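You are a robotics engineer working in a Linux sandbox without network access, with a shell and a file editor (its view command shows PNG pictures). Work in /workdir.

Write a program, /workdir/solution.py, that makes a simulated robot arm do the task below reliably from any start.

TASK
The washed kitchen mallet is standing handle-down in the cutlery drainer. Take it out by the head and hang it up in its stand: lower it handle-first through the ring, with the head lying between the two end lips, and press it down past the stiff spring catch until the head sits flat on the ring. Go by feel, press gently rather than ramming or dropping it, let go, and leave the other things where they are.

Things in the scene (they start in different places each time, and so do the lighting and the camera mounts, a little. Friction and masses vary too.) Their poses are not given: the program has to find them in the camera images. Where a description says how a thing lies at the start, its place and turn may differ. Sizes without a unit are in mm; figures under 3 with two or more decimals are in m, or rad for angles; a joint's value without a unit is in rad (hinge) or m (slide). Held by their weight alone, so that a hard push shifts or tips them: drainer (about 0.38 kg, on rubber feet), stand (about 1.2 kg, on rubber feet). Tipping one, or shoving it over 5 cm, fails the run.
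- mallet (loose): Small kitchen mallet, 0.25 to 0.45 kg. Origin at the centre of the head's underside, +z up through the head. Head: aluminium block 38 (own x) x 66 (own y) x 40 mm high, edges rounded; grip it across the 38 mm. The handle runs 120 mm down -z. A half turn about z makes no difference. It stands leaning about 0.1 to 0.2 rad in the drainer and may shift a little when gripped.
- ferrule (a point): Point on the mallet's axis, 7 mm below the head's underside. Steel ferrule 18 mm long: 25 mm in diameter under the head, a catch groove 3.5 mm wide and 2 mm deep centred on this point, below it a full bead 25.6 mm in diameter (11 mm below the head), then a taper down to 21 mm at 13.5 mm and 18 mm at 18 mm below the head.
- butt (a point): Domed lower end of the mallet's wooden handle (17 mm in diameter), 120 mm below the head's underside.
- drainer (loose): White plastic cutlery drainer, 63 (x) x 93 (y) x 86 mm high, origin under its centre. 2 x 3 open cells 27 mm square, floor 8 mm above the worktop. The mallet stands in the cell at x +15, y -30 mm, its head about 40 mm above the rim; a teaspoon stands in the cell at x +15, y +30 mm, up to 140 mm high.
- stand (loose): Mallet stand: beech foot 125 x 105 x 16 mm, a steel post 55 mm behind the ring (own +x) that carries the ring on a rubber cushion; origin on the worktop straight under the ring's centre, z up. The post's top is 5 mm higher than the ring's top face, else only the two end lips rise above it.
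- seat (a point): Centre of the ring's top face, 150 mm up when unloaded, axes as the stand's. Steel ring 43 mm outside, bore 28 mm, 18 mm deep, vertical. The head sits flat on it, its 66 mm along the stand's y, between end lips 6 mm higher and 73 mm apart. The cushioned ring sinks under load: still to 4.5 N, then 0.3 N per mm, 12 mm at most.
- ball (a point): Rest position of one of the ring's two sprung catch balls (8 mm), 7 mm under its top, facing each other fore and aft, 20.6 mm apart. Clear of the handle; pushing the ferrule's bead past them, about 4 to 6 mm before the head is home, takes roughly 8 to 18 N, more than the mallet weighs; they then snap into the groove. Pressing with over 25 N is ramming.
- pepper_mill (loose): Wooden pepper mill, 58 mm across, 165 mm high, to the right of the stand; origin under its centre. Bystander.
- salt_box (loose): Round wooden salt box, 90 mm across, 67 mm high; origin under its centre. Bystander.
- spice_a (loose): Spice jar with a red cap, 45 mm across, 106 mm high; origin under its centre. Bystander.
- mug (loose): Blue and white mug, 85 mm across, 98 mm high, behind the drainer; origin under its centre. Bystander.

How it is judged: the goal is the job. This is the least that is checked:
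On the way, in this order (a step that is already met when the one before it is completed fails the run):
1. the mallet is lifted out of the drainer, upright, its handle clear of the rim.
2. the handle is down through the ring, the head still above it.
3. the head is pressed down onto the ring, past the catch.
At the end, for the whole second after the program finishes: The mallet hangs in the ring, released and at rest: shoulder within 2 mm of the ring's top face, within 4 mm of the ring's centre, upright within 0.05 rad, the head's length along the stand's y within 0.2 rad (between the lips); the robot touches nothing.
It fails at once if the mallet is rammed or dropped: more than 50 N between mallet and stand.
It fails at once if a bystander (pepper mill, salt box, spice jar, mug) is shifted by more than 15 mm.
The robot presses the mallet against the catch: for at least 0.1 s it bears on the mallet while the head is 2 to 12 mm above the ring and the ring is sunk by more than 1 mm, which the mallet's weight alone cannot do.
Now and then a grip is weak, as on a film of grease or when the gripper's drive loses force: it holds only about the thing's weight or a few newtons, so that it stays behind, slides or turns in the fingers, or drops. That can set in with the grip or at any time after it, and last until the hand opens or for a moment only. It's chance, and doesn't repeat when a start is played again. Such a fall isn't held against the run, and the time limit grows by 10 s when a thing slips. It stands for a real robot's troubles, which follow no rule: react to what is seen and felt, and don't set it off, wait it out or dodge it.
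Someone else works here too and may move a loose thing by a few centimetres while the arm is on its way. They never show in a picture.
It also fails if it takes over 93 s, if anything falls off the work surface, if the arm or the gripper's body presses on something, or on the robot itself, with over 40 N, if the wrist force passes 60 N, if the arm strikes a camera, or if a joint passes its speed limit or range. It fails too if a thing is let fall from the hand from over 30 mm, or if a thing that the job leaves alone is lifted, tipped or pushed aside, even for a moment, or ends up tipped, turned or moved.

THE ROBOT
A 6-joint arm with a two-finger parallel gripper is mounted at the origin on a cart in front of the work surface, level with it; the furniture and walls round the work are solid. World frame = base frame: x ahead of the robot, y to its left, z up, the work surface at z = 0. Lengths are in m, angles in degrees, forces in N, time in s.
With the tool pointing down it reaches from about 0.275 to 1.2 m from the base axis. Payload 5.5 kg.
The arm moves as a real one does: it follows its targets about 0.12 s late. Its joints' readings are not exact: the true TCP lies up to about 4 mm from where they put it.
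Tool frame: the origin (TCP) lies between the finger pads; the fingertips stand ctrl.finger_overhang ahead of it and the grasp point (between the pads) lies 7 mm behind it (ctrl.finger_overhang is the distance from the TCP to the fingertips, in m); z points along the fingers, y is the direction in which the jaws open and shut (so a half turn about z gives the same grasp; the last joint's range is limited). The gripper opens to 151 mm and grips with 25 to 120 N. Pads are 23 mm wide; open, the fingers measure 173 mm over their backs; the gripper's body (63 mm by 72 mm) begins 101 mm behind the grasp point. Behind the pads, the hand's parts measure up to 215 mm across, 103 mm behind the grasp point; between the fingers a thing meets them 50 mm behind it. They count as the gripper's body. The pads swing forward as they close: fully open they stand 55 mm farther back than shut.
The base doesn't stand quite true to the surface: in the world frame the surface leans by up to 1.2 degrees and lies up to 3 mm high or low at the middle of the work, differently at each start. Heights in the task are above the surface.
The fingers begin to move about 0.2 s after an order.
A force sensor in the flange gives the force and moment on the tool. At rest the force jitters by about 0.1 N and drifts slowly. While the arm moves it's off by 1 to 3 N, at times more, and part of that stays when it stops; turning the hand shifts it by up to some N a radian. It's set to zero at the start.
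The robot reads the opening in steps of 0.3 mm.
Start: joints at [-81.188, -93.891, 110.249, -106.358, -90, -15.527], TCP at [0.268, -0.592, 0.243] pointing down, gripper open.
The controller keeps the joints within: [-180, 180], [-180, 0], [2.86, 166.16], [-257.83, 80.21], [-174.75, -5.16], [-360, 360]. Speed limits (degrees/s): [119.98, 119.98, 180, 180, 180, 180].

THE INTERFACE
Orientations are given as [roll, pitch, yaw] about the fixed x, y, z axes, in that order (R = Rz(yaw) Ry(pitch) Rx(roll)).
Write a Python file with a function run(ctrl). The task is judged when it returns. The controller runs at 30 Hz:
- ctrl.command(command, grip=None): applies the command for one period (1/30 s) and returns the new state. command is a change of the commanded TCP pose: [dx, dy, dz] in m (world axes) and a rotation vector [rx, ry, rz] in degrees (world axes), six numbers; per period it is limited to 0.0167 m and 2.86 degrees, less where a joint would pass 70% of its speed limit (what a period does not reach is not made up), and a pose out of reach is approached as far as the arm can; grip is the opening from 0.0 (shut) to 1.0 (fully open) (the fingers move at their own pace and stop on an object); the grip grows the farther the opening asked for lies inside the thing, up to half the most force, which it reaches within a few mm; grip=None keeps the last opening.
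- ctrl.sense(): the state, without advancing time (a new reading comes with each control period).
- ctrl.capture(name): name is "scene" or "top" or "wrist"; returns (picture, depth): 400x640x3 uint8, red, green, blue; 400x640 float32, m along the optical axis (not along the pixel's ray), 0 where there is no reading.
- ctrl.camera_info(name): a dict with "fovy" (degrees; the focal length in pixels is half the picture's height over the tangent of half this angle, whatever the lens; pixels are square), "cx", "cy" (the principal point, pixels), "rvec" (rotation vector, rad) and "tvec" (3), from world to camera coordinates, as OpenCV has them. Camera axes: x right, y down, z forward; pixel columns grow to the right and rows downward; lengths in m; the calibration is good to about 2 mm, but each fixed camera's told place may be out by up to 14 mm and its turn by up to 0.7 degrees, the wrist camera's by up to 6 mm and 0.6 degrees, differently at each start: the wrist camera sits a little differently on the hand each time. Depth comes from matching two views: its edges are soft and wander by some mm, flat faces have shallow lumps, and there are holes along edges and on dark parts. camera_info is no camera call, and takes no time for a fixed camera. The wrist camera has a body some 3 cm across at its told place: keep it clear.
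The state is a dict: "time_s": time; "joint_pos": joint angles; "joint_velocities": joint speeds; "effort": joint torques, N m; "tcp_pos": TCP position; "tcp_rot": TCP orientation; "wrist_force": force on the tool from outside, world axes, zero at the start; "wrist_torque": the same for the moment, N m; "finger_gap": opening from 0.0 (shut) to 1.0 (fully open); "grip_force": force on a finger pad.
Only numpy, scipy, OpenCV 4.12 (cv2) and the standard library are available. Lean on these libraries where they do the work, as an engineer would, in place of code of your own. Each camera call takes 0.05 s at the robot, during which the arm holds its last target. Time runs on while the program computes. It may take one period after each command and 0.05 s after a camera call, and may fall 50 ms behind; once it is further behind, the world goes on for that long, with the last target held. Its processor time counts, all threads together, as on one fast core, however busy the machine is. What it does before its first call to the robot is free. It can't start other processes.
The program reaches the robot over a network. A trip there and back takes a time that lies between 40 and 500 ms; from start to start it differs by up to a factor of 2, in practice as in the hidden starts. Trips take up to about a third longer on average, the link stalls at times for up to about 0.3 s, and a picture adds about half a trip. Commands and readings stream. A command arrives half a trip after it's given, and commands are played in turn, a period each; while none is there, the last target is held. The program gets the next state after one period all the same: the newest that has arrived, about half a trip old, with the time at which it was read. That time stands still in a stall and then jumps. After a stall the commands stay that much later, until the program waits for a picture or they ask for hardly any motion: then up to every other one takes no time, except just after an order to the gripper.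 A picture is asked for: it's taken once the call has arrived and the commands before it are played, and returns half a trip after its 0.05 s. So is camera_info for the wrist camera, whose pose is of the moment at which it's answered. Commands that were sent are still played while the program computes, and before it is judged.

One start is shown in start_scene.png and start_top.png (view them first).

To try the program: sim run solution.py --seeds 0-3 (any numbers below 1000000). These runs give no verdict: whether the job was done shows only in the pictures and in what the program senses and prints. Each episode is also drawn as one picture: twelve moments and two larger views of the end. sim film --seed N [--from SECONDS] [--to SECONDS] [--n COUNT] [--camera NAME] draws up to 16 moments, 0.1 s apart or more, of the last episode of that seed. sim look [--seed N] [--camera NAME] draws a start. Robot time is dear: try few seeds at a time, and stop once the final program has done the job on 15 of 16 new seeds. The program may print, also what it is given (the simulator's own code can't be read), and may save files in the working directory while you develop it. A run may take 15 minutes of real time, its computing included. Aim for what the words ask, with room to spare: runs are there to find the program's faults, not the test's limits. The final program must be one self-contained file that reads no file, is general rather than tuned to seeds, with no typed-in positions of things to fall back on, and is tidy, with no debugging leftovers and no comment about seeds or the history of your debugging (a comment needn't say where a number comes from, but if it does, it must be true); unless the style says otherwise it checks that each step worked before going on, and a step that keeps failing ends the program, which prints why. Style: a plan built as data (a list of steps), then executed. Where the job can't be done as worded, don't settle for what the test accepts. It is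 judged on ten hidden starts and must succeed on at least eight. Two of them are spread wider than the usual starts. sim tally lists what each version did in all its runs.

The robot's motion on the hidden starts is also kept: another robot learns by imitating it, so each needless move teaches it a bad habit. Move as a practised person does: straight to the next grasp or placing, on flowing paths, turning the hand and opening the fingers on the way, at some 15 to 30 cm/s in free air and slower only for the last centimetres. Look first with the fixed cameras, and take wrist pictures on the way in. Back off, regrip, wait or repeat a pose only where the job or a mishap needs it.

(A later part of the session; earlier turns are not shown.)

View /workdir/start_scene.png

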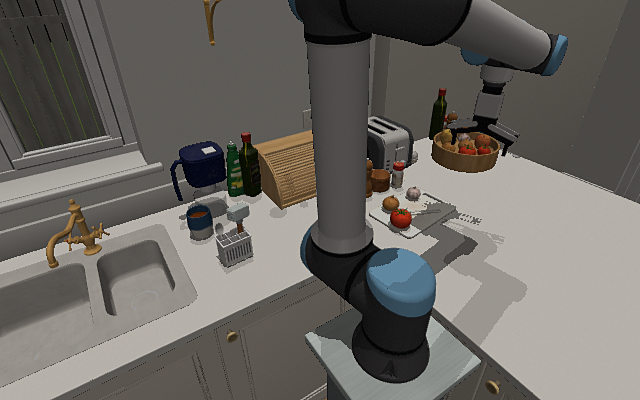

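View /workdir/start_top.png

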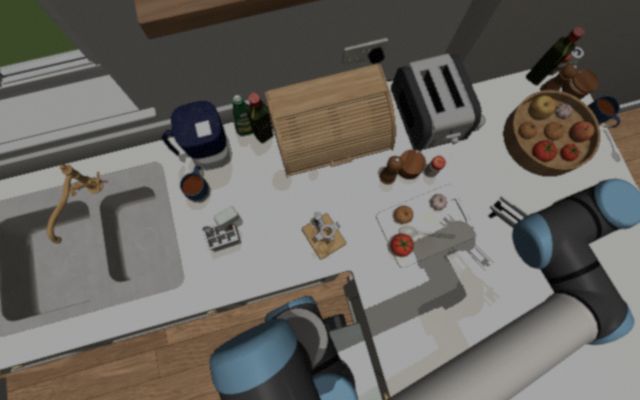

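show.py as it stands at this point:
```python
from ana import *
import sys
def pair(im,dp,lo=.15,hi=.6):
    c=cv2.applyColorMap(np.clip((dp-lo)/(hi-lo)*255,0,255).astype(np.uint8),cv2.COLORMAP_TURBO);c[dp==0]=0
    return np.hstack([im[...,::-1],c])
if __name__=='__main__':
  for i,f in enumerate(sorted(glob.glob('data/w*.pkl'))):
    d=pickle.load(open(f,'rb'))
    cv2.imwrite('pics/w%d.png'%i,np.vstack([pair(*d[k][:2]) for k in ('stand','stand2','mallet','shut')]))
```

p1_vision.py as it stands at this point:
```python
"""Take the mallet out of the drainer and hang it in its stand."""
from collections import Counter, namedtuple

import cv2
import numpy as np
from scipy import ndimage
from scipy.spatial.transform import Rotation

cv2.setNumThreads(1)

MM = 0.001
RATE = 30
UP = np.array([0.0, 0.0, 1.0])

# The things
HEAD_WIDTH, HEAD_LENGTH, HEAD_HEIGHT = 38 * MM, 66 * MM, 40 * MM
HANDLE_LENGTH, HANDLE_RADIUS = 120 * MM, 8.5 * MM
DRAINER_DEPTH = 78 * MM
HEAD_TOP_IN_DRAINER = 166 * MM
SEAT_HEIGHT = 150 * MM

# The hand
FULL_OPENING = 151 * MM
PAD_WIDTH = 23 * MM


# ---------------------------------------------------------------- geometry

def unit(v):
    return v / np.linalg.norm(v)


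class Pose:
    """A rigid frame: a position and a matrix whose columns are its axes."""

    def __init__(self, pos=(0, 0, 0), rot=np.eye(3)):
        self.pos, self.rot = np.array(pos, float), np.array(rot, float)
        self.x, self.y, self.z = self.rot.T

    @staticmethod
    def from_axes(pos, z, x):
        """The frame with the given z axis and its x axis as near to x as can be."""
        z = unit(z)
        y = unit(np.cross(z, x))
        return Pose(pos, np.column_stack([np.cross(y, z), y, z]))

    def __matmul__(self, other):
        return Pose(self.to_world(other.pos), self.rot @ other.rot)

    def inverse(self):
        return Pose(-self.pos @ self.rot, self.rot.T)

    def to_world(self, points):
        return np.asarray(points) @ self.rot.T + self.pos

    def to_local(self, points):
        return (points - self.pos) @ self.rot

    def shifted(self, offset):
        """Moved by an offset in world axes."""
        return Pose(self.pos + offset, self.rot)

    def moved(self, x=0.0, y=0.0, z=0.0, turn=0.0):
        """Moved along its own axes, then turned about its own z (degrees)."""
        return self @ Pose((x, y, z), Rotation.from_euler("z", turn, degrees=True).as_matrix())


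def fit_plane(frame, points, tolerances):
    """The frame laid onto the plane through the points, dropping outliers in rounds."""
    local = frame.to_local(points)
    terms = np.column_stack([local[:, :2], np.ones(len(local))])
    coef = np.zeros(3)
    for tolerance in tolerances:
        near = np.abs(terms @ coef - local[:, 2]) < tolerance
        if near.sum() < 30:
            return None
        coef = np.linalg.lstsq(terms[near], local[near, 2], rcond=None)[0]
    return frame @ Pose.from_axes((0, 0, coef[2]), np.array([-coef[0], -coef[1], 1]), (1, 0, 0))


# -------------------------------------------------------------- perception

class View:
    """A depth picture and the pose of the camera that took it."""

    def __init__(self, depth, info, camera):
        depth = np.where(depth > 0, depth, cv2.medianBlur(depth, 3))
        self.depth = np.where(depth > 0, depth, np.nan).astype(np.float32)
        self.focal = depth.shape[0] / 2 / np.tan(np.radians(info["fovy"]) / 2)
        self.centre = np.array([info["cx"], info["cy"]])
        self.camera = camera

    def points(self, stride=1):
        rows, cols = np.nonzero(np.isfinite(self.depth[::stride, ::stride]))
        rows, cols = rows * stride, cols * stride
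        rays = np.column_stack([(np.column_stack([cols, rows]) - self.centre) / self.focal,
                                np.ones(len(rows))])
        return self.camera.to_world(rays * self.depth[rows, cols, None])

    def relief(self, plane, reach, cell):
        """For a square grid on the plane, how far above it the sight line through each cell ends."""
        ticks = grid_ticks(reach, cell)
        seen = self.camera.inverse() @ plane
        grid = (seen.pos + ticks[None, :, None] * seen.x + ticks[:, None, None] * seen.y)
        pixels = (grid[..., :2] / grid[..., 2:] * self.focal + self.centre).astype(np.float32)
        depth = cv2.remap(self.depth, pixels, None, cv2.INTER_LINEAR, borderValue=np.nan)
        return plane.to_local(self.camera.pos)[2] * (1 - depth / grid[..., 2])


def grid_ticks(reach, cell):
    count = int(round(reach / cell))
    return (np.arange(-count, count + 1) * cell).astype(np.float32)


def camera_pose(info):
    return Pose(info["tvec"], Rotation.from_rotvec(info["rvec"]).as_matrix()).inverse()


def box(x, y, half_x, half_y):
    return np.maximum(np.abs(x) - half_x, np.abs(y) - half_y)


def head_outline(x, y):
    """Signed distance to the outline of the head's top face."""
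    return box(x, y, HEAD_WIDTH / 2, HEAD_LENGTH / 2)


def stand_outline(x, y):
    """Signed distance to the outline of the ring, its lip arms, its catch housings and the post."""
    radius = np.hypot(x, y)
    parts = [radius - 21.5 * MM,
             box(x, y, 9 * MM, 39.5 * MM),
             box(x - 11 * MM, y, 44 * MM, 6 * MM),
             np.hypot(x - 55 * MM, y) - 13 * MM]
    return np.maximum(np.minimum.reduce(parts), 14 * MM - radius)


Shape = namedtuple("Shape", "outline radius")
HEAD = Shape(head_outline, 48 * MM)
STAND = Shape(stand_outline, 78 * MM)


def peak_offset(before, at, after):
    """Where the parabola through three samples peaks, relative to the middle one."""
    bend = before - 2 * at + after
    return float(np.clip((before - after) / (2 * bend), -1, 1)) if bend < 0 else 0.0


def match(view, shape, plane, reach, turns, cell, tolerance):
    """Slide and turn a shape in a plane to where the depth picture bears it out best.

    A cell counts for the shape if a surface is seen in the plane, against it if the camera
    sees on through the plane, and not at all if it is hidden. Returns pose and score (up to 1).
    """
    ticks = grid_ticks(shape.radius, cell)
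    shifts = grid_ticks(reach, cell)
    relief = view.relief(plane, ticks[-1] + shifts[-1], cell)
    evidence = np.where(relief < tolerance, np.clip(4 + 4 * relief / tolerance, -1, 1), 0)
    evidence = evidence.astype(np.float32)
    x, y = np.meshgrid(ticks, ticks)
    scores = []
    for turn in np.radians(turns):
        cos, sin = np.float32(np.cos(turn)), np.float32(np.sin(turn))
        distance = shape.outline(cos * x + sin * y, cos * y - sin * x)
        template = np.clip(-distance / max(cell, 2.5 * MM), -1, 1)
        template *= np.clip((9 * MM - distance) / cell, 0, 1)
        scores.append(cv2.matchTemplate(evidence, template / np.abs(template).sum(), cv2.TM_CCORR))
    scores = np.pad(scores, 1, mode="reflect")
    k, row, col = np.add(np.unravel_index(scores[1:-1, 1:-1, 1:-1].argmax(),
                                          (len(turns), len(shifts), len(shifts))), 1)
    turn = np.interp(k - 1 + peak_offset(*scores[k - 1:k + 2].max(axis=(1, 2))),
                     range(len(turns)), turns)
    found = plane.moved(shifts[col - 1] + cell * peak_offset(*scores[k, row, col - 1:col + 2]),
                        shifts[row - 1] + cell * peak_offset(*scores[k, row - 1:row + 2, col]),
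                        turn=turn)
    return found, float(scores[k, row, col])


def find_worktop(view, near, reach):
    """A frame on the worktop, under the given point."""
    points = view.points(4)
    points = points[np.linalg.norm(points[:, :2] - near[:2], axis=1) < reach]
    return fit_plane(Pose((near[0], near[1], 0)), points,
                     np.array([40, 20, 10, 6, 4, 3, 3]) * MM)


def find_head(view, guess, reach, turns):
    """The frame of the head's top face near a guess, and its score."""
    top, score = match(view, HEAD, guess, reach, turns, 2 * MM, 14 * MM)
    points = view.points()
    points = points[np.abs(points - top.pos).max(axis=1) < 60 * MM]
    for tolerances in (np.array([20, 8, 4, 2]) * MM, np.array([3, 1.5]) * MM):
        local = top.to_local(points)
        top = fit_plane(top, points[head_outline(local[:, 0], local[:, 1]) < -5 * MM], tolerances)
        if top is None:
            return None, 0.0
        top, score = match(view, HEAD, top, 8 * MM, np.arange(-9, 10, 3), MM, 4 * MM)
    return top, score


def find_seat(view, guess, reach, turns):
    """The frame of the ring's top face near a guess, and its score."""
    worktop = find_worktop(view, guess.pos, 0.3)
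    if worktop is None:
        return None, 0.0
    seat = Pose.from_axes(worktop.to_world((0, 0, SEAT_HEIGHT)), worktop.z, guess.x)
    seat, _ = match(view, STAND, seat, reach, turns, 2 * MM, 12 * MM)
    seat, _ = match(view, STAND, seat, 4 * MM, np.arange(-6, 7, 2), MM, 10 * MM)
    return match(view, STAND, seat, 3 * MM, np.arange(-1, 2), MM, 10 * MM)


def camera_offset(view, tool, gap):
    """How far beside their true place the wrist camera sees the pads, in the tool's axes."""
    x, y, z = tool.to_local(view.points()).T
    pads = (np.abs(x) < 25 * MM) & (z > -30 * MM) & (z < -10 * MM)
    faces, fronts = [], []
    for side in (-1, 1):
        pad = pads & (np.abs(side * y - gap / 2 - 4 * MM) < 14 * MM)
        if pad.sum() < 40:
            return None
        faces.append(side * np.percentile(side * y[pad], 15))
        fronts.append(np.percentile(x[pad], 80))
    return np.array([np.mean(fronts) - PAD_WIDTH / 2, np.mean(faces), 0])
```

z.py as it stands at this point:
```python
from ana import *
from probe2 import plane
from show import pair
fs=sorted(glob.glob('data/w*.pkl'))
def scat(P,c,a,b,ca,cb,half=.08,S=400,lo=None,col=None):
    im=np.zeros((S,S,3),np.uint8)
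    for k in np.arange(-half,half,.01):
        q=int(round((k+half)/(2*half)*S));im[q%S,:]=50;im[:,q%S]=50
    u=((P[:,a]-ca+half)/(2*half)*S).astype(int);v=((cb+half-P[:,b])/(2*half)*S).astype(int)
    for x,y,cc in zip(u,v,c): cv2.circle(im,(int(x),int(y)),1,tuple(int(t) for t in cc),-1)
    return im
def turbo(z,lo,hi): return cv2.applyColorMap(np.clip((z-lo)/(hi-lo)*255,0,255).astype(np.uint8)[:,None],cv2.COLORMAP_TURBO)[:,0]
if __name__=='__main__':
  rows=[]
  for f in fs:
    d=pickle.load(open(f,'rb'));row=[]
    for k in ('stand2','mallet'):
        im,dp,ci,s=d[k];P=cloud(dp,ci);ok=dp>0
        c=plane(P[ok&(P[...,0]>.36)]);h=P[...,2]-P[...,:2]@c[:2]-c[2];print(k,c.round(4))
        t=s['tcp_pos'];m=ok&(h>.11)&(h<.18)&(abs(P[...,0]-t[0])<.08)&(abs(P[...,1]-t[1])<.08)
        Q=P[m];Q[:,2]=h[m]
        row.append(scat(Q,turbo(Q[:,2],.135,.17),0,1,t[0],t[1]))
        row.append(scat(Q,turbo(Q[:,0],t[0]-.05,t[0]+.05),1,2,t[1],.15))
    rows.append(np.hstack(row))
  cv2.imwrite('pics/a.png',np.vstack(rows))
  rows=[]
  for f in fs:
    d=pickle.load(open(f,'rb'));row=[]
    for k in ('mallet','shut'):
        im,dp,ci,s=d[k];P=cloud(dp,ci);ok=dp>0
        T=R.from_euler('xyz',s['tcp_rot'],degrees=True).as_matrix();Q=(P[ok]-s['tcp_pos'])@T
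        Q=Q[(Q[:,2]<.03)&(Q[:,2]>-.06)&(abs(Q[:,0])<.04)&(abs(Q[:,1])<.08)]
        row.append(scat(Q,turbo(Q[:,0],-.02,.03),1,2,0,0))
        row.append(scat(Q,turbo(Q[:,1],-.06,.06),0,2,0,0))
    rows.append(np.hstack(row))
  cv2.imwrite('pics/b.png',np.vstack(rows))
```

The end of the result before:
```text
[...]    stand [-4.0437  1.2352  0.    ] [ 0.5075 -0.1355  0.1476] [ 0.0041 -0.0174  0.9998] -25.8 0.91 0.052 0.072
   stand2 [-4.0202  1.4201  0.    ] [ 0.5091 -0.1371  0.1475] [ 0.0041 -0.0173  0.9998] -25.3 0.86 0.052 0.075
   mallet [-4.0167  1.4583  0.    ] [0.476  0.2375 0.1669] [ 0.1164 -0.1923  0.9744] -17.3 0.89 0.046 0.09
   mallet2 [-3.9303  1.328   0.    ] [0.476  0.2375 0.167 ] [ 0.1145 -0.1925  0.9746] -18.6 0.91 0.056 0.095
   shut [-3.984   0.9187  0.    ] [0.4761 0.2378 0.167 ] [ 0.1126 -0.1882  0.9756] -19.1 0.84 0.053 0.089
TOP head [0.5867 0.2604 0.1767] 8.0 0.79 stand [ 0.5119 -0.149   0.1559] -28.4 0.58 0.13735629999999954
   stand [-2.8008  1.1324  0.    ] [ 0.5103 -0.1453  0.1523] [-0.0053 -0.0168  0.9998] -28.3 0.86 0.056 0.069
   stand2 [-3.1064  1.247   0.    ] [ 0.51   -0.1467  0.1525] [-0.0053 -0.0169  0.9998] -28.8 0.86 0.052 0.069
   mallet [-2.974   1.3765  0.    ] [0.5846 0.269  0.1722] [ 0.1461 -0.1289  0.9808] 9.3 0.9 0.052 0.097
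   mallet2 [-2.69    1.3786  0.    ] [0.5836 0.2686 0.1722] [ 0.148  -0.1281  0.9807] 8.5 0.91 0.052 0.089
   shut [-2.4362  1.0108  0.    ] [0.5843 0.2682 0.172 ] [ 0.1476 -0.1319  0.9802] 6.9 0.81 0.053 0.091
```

```bash
cd /workdir; python3 - <<'E'
s=open('p1_vision.py').read()
a=s.index("    def points(self, stride=1):");b=s.index("    def relief(")
s=s[:a]+'''    def points(self, around, radius, stride=1):
        """The points seen within a radius of a place."""
        middle = self.camera.to_local(around)
        pixel = middle[:2] / middle[2] * self.focal + self.centre
        span = 1.3 * radius * self.focal / middle[2]
        low = np.clip(pixel - span, 0, self.depth.shape[::-1]).astype(int)
        high = np.clip(pixel + span, 0, self.depth.shape[::-1]).astype(int)
        rows, cols = np.mgrid[low[1]:high[1]:stride, low[0]:high[0]:stride].reshape(2, -1)
        rays = np.column_stack([(np.column_stack([cols, rows]) - self.centre) / self.focal,
                                np.ones(len(rows))])
        points = self.camera.to_world(rays * self.depth[rows, cols, None])
        return points[np.linalg.norm(points - around, axis=1) < radius]

'''+s[b:]
s=s.replace('''    points = view.points(4)
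    points = points[np.linalg.norm(points[:, :2] - near[:2], axis=1) < reach]
    return fit_plane(Pose((near[0], near[1], 0)), points,
                     np.array([40, 20, 10, 6, 4, 3, 3]) * MM)''','''    level = Pose((near[0], near[1], 0))
    return fit_plane(level, view.points(level.pos, reach, stride=5),
                     np.array([40, 20, 10, 6, 4, 3, 3]) * MM)''')
s=s.replace('''    points = view.points()
    points = points[np.abs(points - top.pos).max(axis=1) < 60 * MM]
''','''    points = view.points(top.pos, 50 * MM)
''')
s=s.replace("tool.to_local(view.points()).T","tool.to_local(view.points(tool.pos, gap / 2 + 35 * MM)).T")
open('p1_vision.py','w').write(s)
E
cat > p2_motion.py <<'E'


# ------------------------------------------------------------------ motion

class Robot:
    """Streams smooth paths to the controller and keeps track of the commanded pose."""

    def __init__(self, ctrl):
        self.ctrl = ctrl
        self.lens = ctrl.camera_info("wrist")
        self.state = ctrl.sense()
        self.target = self.tool
        self.mount = self.tool.inverse() @ camera_pose(self.lens)

    @property
    def tool(self):
        return Pose(self.state["tcp_pos"],
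                    Rotation.from_euler("xyz", self.state["tcp_rot"], degrees=True).as_matrix())

    @property
    def gap(self):
        return self.state["finger_gap"] * FULL_OPENING

    @property
    def force(self):
        return np.array(self.state["wrist_force"])

    def step(self, pose, opening=None):
        turn = Rotation.from_matrix(pose.rot @ self.target.rot.T).as_rotvec(degrees=True)
        grip = None if opening is None else opening / FULL_OPENING
        self.state = self.ctrl.command(np.r_[pose.pos - self.target.pos, turn], grip)
        self.target = pose

    def hold(self, seconds, until=None):
        """Stay put; True as soon as the condition is met."""
        for _ in range(round(seconds * RATE)):
            self.step(self.target)
            if until and until():
                return True
        return False

    def path(self, legs, ramp):
        """One pose per period along straight legs (pose, speed), corners and ends smoothed."""
        start = self.target
        knots, times = [np.r_[start.pos, 0, 0, 0]], [0.0]
        for pose, speed in legs:
            knot = np.r_[pose.pos, Rotation.from_matrix(pose.rot @ start.rot.T).as_rotvec()]
            change = knot - knots[-1]
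            times.append(times[-1] + max(np.linalg.norm(change[:3]) / speed,
                                         np.linalg.norm(change[3:]) / TURN_SPEED, 1e-3))
            knots.append(knot)
        window = np.hanning(round(ramp * RATE) + 2)[1:-1]
        clock = np.arange(2 - len(window), np.ceil(times[-1] * RATE) + len(window)) / RATE
        rows = np.column_stack([np.convolve(np.interp(clock, times, column), window / window.sum(),
                                            "valid") for column in np.transpose(knots)])
        turns = Rotation.from_rotvec(rows[:, 3:]).as_matrix()
        return [Pose(row[:3], turn @ start.rot) for row, turn in zip(rows, turns)]

    def move(self, legs, ramp=0.5, opening=None, opening_at=0, until=None):
        """Follow the legs, ordering an opening on the way; True if the condition cut it short."""
        poses = self.path(legs, ramp)
        for i, pose in enumerate(poses):
            self.step(pose, opening if i == opening_at % len(poses) else None)
            if until and until():
                return True
        return False

    def look(self):
        self.hold(0.1)
        _, depth = self.ctrl.capture("wrist")
        self.state = self.ctrl.sense()
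        return View(depth, self.lens, self.tool @ self.mount)

    def look_from(self, name):
        _, depth = self.ctrl.capture(name)
        info = self.ctrl.camera_info(name)
        return View(depth, info, camera_pose(info))
E
cat > p3_try.py <<'E'

TURN_SPEED=np.radians(55)
GRASP=Pose((0,0,-21*MM),[[0,1,0],[1,0,0],[0,0,-1]])
def facing(head,held,tool):
    return max(((head.moved(turn=t)) for t in (0,180)),key=lambda h:(h@held.inverse()).x@tool.x)
def run(ctrl):
    np.set_printoptions(precision=4,suppress=True)
    r=Robot(ctrl)
    v=r.look_from('top');w=find_worktop(v,np.array([.55,0,0]),.5)
    h,hs=match(v,HEAD,w.moved(z=.163),.55,np.arange(-90,90,15),4*MM,15*MM)
    s,ss=match(v,STAND,w.moved(z=.147),.55,np.arange(-180,180,15),4*MM,20*MM)
    h=facing(Pose.from_axes([*h.pos[:2],.166],UP,h.x),GRASP,r.target);s=Pose.from_axes([*s.pos[:2],.15],UP,s.x)
    r.move([(h.moved(z=.085)@GRASP.inverse(),.28)],.7,opening=.07)
    v=r.look();o=camera_offset(v,r.tool,r.gap);r.mount=r.mount.shifted(-o);v.camera=r.tool@r.mount
    h2,sc=find_head(v,h,.07,np.arange(-30,31,10));print('off',o,'head',h2.pos,h2.z,sc)
    s=s.shifted((h2.pos-h.pos)*[1,1,0]);h=h2
    r.move([(h.moved(z=.045)@GRASP.inverse(),.15),(h@GRASP.inverse(),.08)],.4,opening=.028,opening_at=-3)
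    r.hold(2,lambda:r.state['grip_force']>30);print('grip',r.gap,r.state['grip_force'])
    out=h.shifted(unit(h.z+UP)*.095)
    s2=facing(s,GRASP,r.target)
    aim=(s2.moved(z=.19)@GRASP.inverse()).moved(x=-.03)
    hi=out@GRASP.inverse()
    up=Pose(hi.pos+(aim.pos-hi.pos)*[.3,.3,.85],Pose.from_axes((0,0,0),-UP,hi.x).rot)
    r.move([(hi,.13),(up,.22),(aim,.25)],.5)
    v=r.look();tool=r.tool
    top,sc=find_head(v,tool@GRASP,.012,[-3,0,3]);hh=tool.inverse()@top;print('held',hh.pos,hh.z,hh.x,sc)
    s,sc=find_seat(v,s,.07,np.arange(-30,31,7.5));print('seat',s.pos,s.z,s.x,sc)
    held=Pose.from_axes(hh.pos*[1,0,1],hh.z*[1,0,1],GRASP.x)
    s2=facing(s,held,r.target);at=lambda z:s2.moved(z=HEAD_HEIGHT+z)@held.inverse()
    r.move([(at(.133),.12)],.4);r.look()
    f0=r.force
    if r.move([(at(.105),.04),(at(.03),.09)],.4,until=lambda:np.linalg.norm(r.force-f0)>6): print('blocked');r.hold(.5);return
    v=r.look();tool=r.tool
    top,sc=find_head(v,tool@GRASP,.012,[-3,0,3]);hh=tool.inverse()@top;print('held',hh.pos,hh.z,hh.x,sc)
    s3,sc=find_seat(v,s,.01,[-5,0,5]);print('seat',s3.pos,s3.z,s3.x,sc)
    f0=r.force
    r.move([(at(.012),.03),(at(-.0095),.01)],.3,until=lambda:(r.force-f0)[2]>21)
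    r.hold(.5);print(r.force-f0)
    r.move([(at(0),.03)],.3);r.hold(.3)
    r.step(r.target,.06);r.hold(1,lambda:r.gap>.05)
    r.move([(at(.07),.15)],.4)
    v=r.look();top,sc=find_head(v,s2.moved(z=.04),.012,[-3,0,3]);hh=s2.inverse()@top;print('end',hh.pos,hh.z,hh.x,sc)
E
cat > logwrap.py <<'E'


_run = run
def run(ctrl):
    import pickle, time, sys, io, contextlib, traceback
    log = {'cmd': [], 'pics': []}
    class W:
        finger_overhang = ctrl.finger_overhang
        def command(self, c, grip=None):
            s = ctrl.command(c, grip); log['cmd'].append((np.array(c), grip, s)); return s
        def sense(self): return ctrl.sense()
        def camera_info(self, n):
            i = ctrl.camera_info(n); log[n] = i; return i
        def capture(self, n):
            r = ctrl.capture(n); log['pics'].append((n, r[0], r[1], ctrl.sense(), len(log['cmd']))); return r
    try:
        _run(W())
    except Exception:
        traceback.print_exc(file=sys.stdout)
    name = 'data/r%09d.pkl' % (time.time() * 1000 % 1e9)
    pickle.dump(log, open(name, 'wb')); print(name)
E
cat p1_vision.py p2_motion.py p3_try.py logwrap.py > dev.py; sim run dev.py --seeds 0-3
```

```text
seed 0: ran (20.47 s)
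  peaks (forces smoothed over 0.04 s; joint_speed as a share of its limit): {'wrist_N': 8.62, 'joint_speed': 0.3}
  printed:
    off [-0.0028  0.0016  0.    ] head [0.5856 0.2666 0.1722] [ 0.1446 -0.1286  0.9811] 0.9190177917480469
    grip 0.03609781167108753 61.2059178825848
    held [ 0.0018 -0.     -0.0206] [ 0.0039 -0.0012 -1.    ] [-0.0137  0.9999 -0.0012] 0.7438861727714539
    seat [ 0.5115 -0.15    0.1524] [-0.0061 -0.0128  0.9999] [ 0.8869 -0.462  -0.0005] 0.8547616600990295
    held [ 0.0014  0.0001 -0.0206] [ 0.0025  0.0036 -1.    ] [-0.0046  1.      0.0035] 0.7532424926757812
    seat [ 0.5082 -0.1518  0.1525] [-0.0063 -0.0131  0.9999] [ 0.9055 -0.4243  0.0001] 0.4948441684246063
    [-6.9697  3.9072  7.2814]
    end [ 0.0006 -0.0011  0.0406] [-0.0005  0.0056  1.    ] [0.9996 0.0268 0.0004] 0.9044985175132751
    data/r221116206.pkl
seed 1: ran (19.48 s, 0.06 s of it while the program computed)
  peaks (forces smoothed over 0.04 s; joint_speed as a share of its limit): {'wrist_N': 6.51, 'joint_speed': 0.37}
  printed:
    off [-0.0021 -0.0041  0.    ] head [0.457  0.2391 0.1656] [ 0.1625 -0.108   0.9808] 0.9248878955841064
    grip 0.03609781167108753 61.03167414665222
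    held [ 0.0022 -0.     -0.0208] [ 0.007   0.0006 -1.    ] [-0.0106  0.9999  0.0006] 0.7310392260551453
    seat [ 0.4417 -0.0463  0.1505] [ 0.0187 -0.0053  0.9998] [ 0.9664  0.2566 -0.0167] 0.8307061791419983
    held [ 0.0014 -0.0002 -0.0208] [ 0.0047 -0.0006 -1.    ] [-0.0299  0.9996 -0.0007] 0.754365086555481
    seat [ 0.4419 -0.0502  0.1506] [ 0.0181 -0.0049  0.9998] [ 0.9509  0.3091 -0.0157] 0.4906383752822876
    [-0.5919  0.542   7.3625]
    end [-0.0001 -0.0014  0.041 ] [-0.0004  0.0026  1.    ] [0.9999 0.0171 0.0004] 0.9055772423744202
    data/r221113051.pkl
seed 2: ran (20.31 s)
  peaks (forces smoothed over 0.04 s; joint_speed as a share of its limit): {'wrist_N': 5.54, 'joint_speed': 0.34}
  printed:
    off [-0.0039  0.0014  0.    ] head [0.4772 0.2342 0.167 ] [ 0.1139 -0.1957  0.974 ] 0.9147728681564331
    grip 0.03644827586206897 51.824535727500916
    held [ 0.0014 -0.0004 -0.0207] [-0.0016  0.0046 -1.    ] [-0.0104  0.9999  0.0046] 0.7482370138168335
    seat [ 0.5089 -0.1405  0.1476] [ 0.0035 -0.0192  0.9998] [ 0.9049 -0.4255 -0.0113] 0.7974534630775452
    held [ 0.001  -0.0002 -0.0207] [-0.004   0.0028 -1.    ] [-0.0249  0.9997  0.0029] 0.7580065727233887
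    seat [ 0.5069 -0.1442  0.1473] [ 0.0031 -0.0199  0.9998] [ 0.9338 -0.3576 -0.01  ] 0.498481422662735
    [-1.2689 -0.7506  7.5857]
    end [-0.0002 -0.0005  0.04  ] [-0.0024  0.0036  1.    ] [0.9998 0.0207 0.0023] 0.9020276069641113
    data/r221112833.pkl
seed 3: ran (18.12 s)
  peaks (forces smoothed over 0.04 s; joint_speed as a share of its limit): {'wrist_N': 5.45, 'joint_speed': 0.31}; upsets: ['stand was moved 25 mm at 2.0 s']
  printed:
    off [ 0.0008 -0.0003  0.    ] head [0.4759 0.0218 0.1631] [ 0.1134 -0.1566  0.9811] 0.9080765247344971
    grip 0.03609781167108753 61.79624319076538
    held [ 0.0018  0.     -0.0206] [ 0.0019  0.0035 -1.    ] [-0.0175  0.9998  0.0034] 0.7388173341751099
    seat [ 0.4251 -0.0904  0.1467] [-0.0216 -0.0123  0.9997] [ 0.9992 -0.035   0.0211] 0.6342523097991943
    held [ 0.002   0.0003 -0.0206] [ 0.0023  0.0039 -1.    ] [-0.0137  0.9999  0.0038] 0.7457660436630249
    seat [ 0.4236 -0.0946  0.1465] [-0.022  -0.0121  0.9997] [0.9994 0.0279 0.0223] 0.47774508595466614
    [-2.7077 -0.5841  7.4861]
    end [-0.0001 -0.0005  0.0405] [0.0003 0.0026 1.    ] [ 0.9999 -0.0137 -0.0002] 0.9070178866386414
    data/r221105941.pkl
seed 0 drawn, picture: /workdir/pics/film_14_0.png
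seed 1 drawn, picture: /workdir/pics/film_14_1.png
seed 2 drawn, picture: /workdir/pics/film_14_2.png
seed 3 drawn, picture: /workdir/pics/film_14_3.png
4 run
```

```bash
cd /workdir; cat > plot.py <<'E'
from show import *
from scipy.spatial.transform import Rotation
def plot(f,t0=0,t1=99,W=1500,H=380):
    d=pickle.load(open(f,'rb'));S=[c[2] for c in d['cmd']];t=np.array([s['time_s'] for s in S]);t1=min(t1,t[-1])
    im=np.full((H,W,3),255,np.uint8)
    X=lambda t:((t-t0)/(t1-t0)*W).astype(int)
    def line(y,c): cv2.polylines(im,[np.c_[X(t),(H-(y+10)/35*H)].astype(np.int32)],False,c,1,cv2.LINE_AA)
    for k in range(-10,25,5): line(t*0+k,(215,215,215) if k else (120,120,120))
    for k in range(int(t0)+1,int(t1)+1): x=int(X(np.array(k)));cv2.line(im,(x,0),(x,H),(225,225,225));cv2.putText(im,str(k),(x,H-3),0,.4,(0,0,0))
    F=np.array([s['wrist_force'] for s in S])
    for i,c in enumerate([(0,0,255),(0,160,0),(255,0,0)]): line(F[:,i],c)
    line((np.array([s['tcp_pos'][2] for s in S])-.15)*100,(0,0,0))
    line(np.array([s['grip_force'] for s in S])/4,(200,0,200));line(np.array([s['finger_gap'] for s in S])*30,(0,180,220))
    cv2.putText(im,f,(5,15),0,.5,(0,0,0));return im
if __name__=='__main__':
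    fs=['data/r%s.pkl'%a for a in sys.argv[3:]]
    cv2.imwrite('pics/a.png',np.vstack([plot(f,float(sys.argv[1]),float(sys.argv[2])) for f in fs]))
E
python3 plot.py 4 99 221116206 221113051 221112833 221105941
python3 - <<'E'
from show import *
rows=[]
for a in '221116206 221113051 221112833 221105941'.split():
    d=pickle.load(open('data/r%s.pkl'%a,'rb'));row=[]
    for p in d['pics'][2:5]:
        row.append(cv2.resize(pair(p[1][90:290,260:400],p[2][90:290,260:400],.18,.45),None,fx=2,fy=2,interpolation=cv2.INTER_CUBIC))
    rows.append(np.hstack(row))
cv2.imwrite('pics/b.png',np.vstack(rows))
E
```

View /workdir/pics/a.png

View /workdir/pics/b.png

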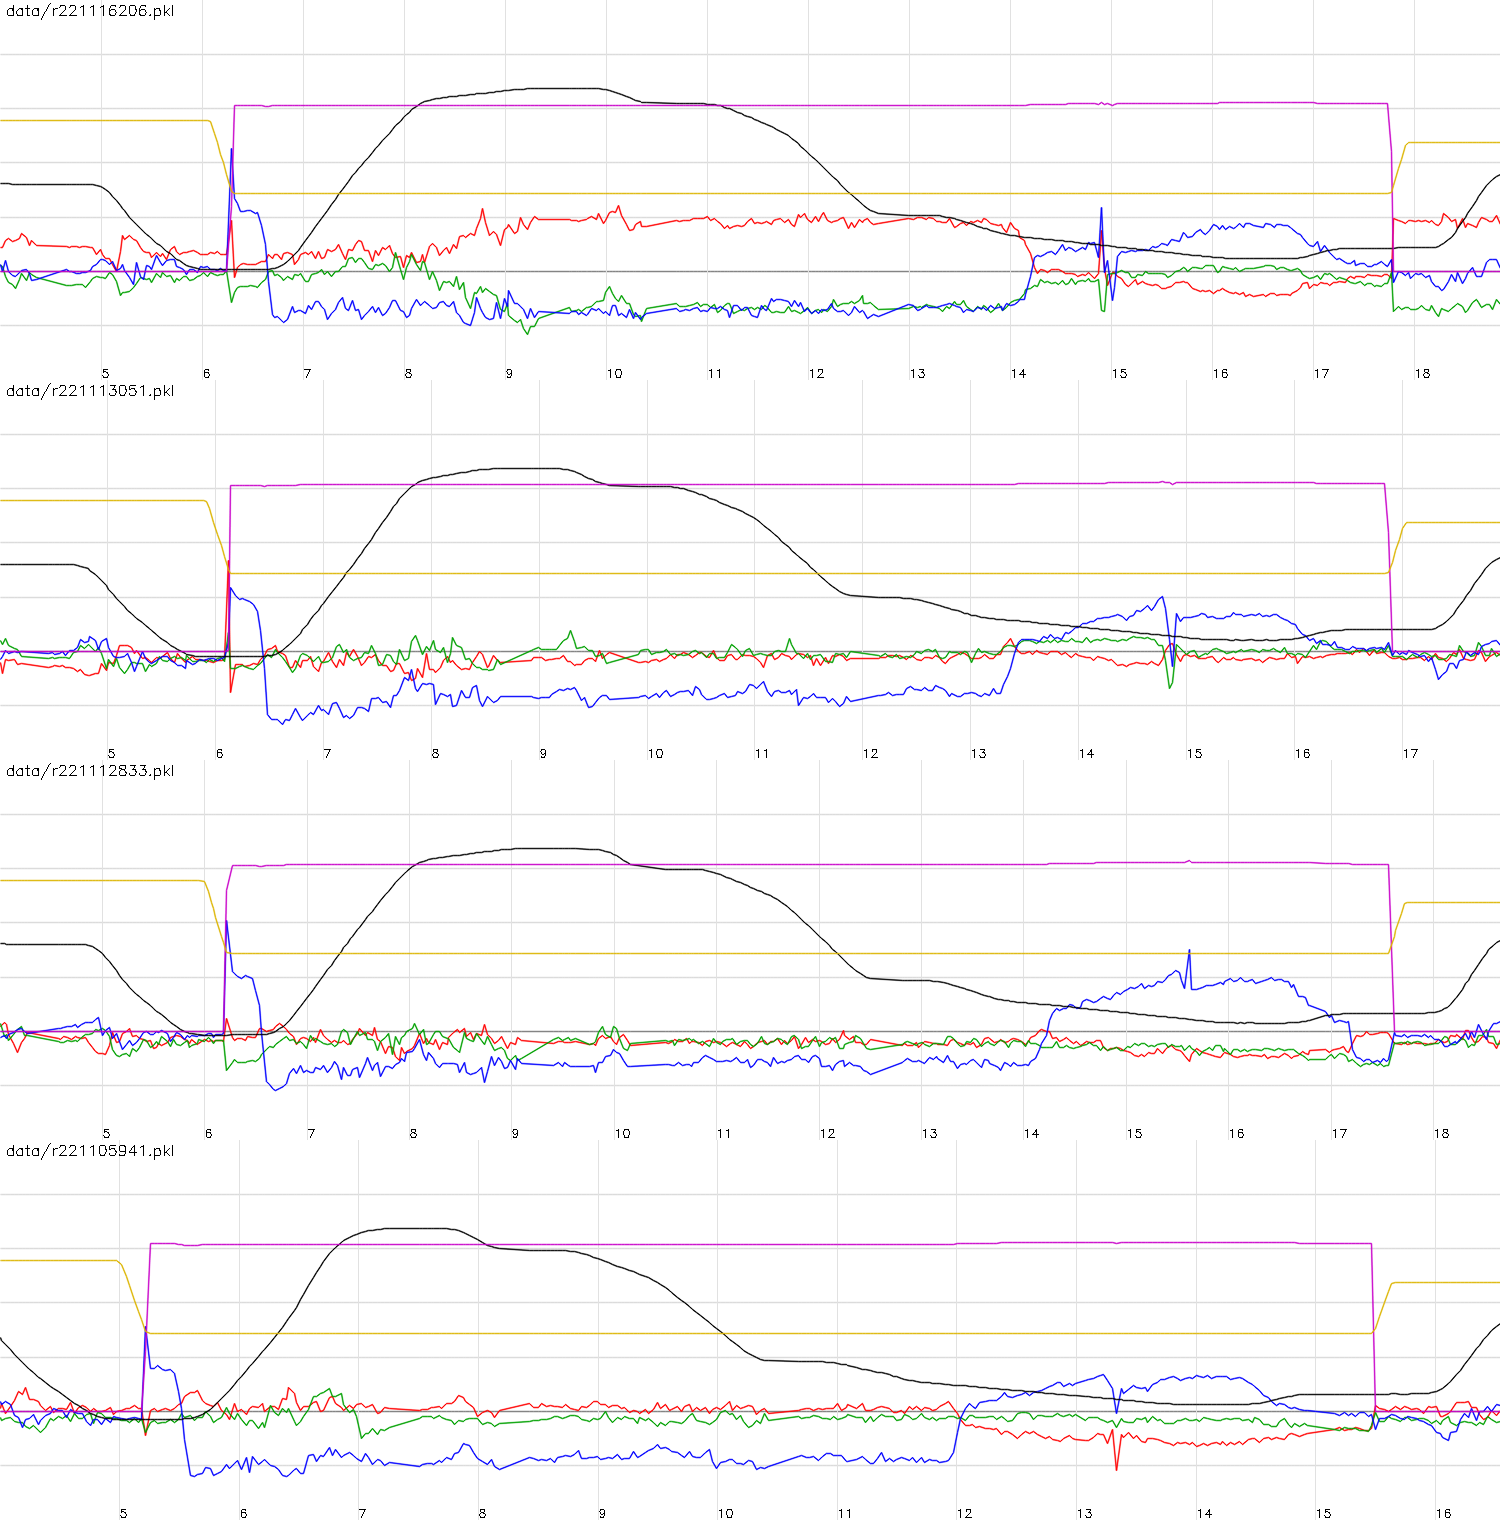

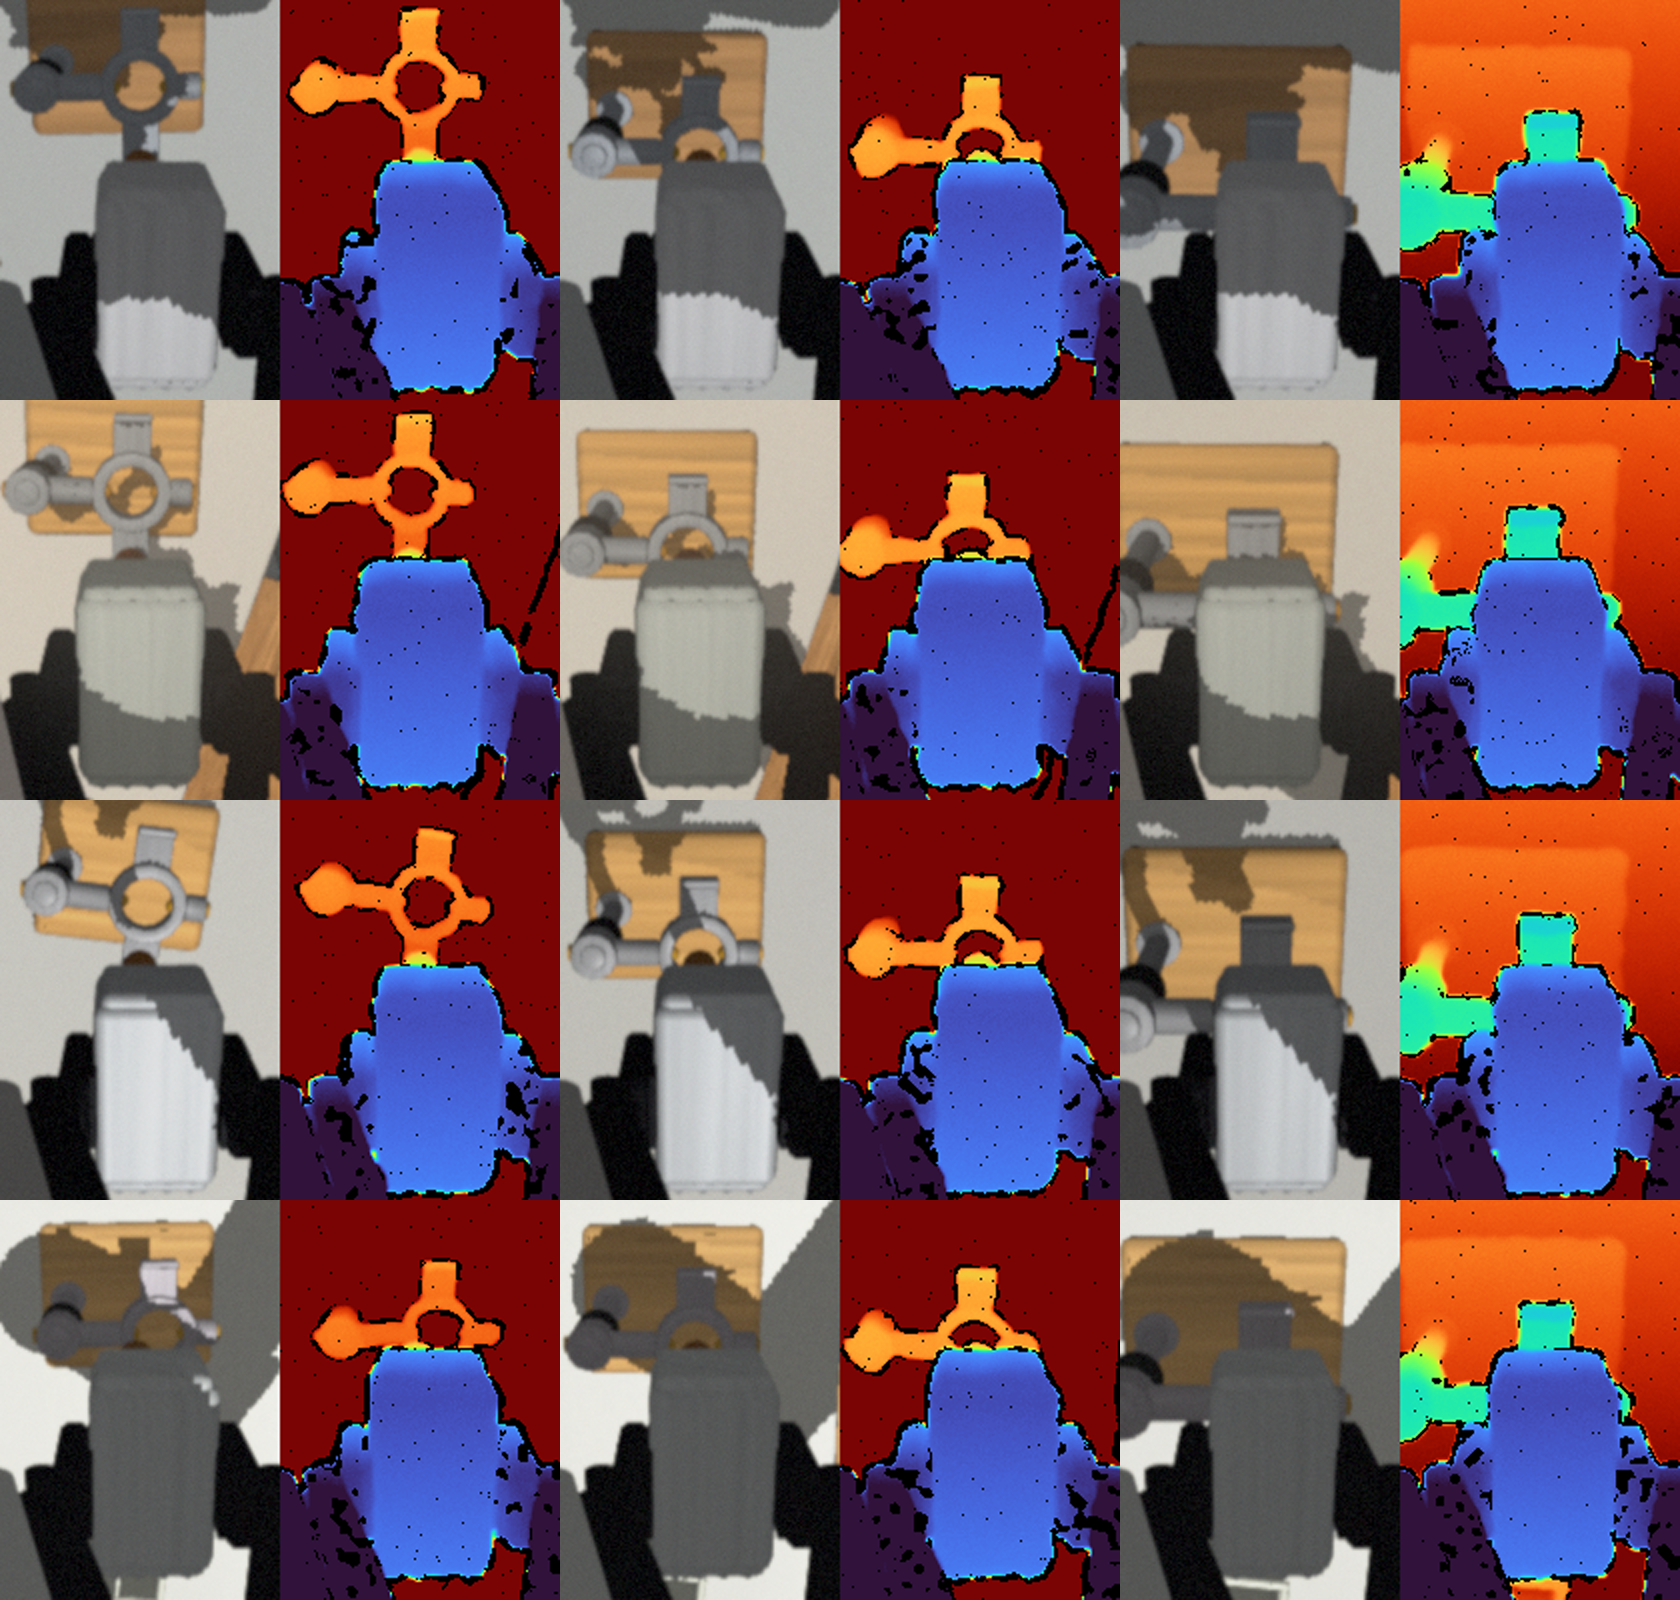

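```bash
cd /workdir; python3 - <<'E'
s=open('p1_vision.py').read()
s=s.replace('''def match(view, shape, plane, reach, turns, cell, tolerance):''','''def match(view, shape, plane, reach, turns, cell, tolerance, partly_hidden=False):''')
s=s.replace('''    sees on through the plane, and not at all if it is hidden. Returns pose and score (up to 1).
''','''    sees on through the plane, and not at all if it is hidden. Returns pose and score (up to 1).
    With partly_hidden, only the part in sight is scored, so that cover does not bias the pose.
''')
s=s.replace('''        scores.append(cv2.matchTemplate(evidence, template / np.abs(template).sum(), cv2.TM_CCORR))
''','''        template /= np.abs(template).sum()
        scores.append(cv2.matchTemplate(evidence, template, cv2.TM_CCORR))
        if partly_hidden:
            scores[-1] /= np.maximum(cv2.matchTemplate(in_sight, np.abs(template), cv2.TM_CCORR), 0.2)
''')
s=s.replace('''    evidence = np.where(relief < tolerance, np.clip(4 + 4 * relief / tolerance, -1, 1), 0)
    evidence = evidence.astype(np.float32)
''','''    in_sight = (relief < tolerance).astype(np.float32)
    evidence = in_sight * np.nan_to_num(np.clip(4 + 4 * relief / tolerance, -1, 1), nan=0)
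    evidence = evidence.astype(np.float32)
''')
s=s.replace('''    seat, _ = match(view, STAND, seat, reach, turns, 2 * MM, 12 * MM)
    seat, _ = match(view, STAND, seat, 4 * MM, np.arange(-6, 7, 2), MM, 10 * MM)
    return match(view, STAND, seat, 3 * MM, np.arange(-1, 2), MM, 10 * MM)
''','''    seat, score = match(view, STAND, seat, reach, turns, 2 * MM, 12 * MM)
    seat, _ = match(view, STAND, seat, 6 * MM, np.arange(-7.5, 8, 1.5), MM, 10 * MM, True)
    return seat, score
''')
open('p1_vision.py','w').write(s)
E
cat > t2.py <<'E'
import glob,pickle,time,sys
from p1_vision import *
np.set_printoptions(precision=4,suppress=True)
yaw=lambda p:round(np.degrees(np.arctan2(p.x[1],p.x[0])),1)
T=lambda st:Pose(st['tcp_pos'],Rotation.from_euler('xyz',st['tcp_rot'],degrees=True).as_matrix())
for a in '221116206 221113051 221112833 221105941'.split():
    d=pickle.load(open('data/r%s.pkl'%a,'rb'));P=d['pics'];mount=T(P[0][3]).inverse()@camera_pose(d['wrist'])
    V=[View(p[2],d['wrist'],T(p[3])@mount) for p in P]
    g=T(P[3][3]);g=Pose.from_axes(g.pos,UP,-g.y)
    for v in V[2:]:
        s,sc=find_seat(v,g,.05,np.arange(-30,31,7.5));print(s.pos,yaw(s),round(sc,2))
    print()
E
python3 t2.py
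```

```text
[ 0.5114 -0.1466  0.1524] -27.5 0.84
[ 0.5112 -0.1468  0.1527] -28.4 0.63
[ 0.5098 -0.1473  0.1526] -27.8 0.47
[ 0.5102 -0.1462  0.1527] -28.2 0.46

[ 0.445  -0.043   0.1504] 14.7 0.82
[ 0.4458 -0.043   0.1504] 14.6 0.62
[ 0.4452 -0.0444  0.1505] 15.2 0.47
[ 0.4455 -0.0439  0.1507] 15.2 0.47

[ 0.5088 -0.1361  0.1475] -25.2 0.78
[ 0.5096 -0.136   0.1475] -25.7 0.62
[ 0.5091 -0.1376  0.1474] -24.3 0.47
[ 0.5092 -0.1367  0.1477] -25.1 0.47

[ 0.4259 -0.0902  0.1467] -2.6 0.62
[ 0.4259 -0.0907  0.1466] -2.6 0.58
[ 0.4244 -0.0923  0.1465] -1.7 0.45
[ 0.4242 -0.091   0.1471] -1.9 0.46
```

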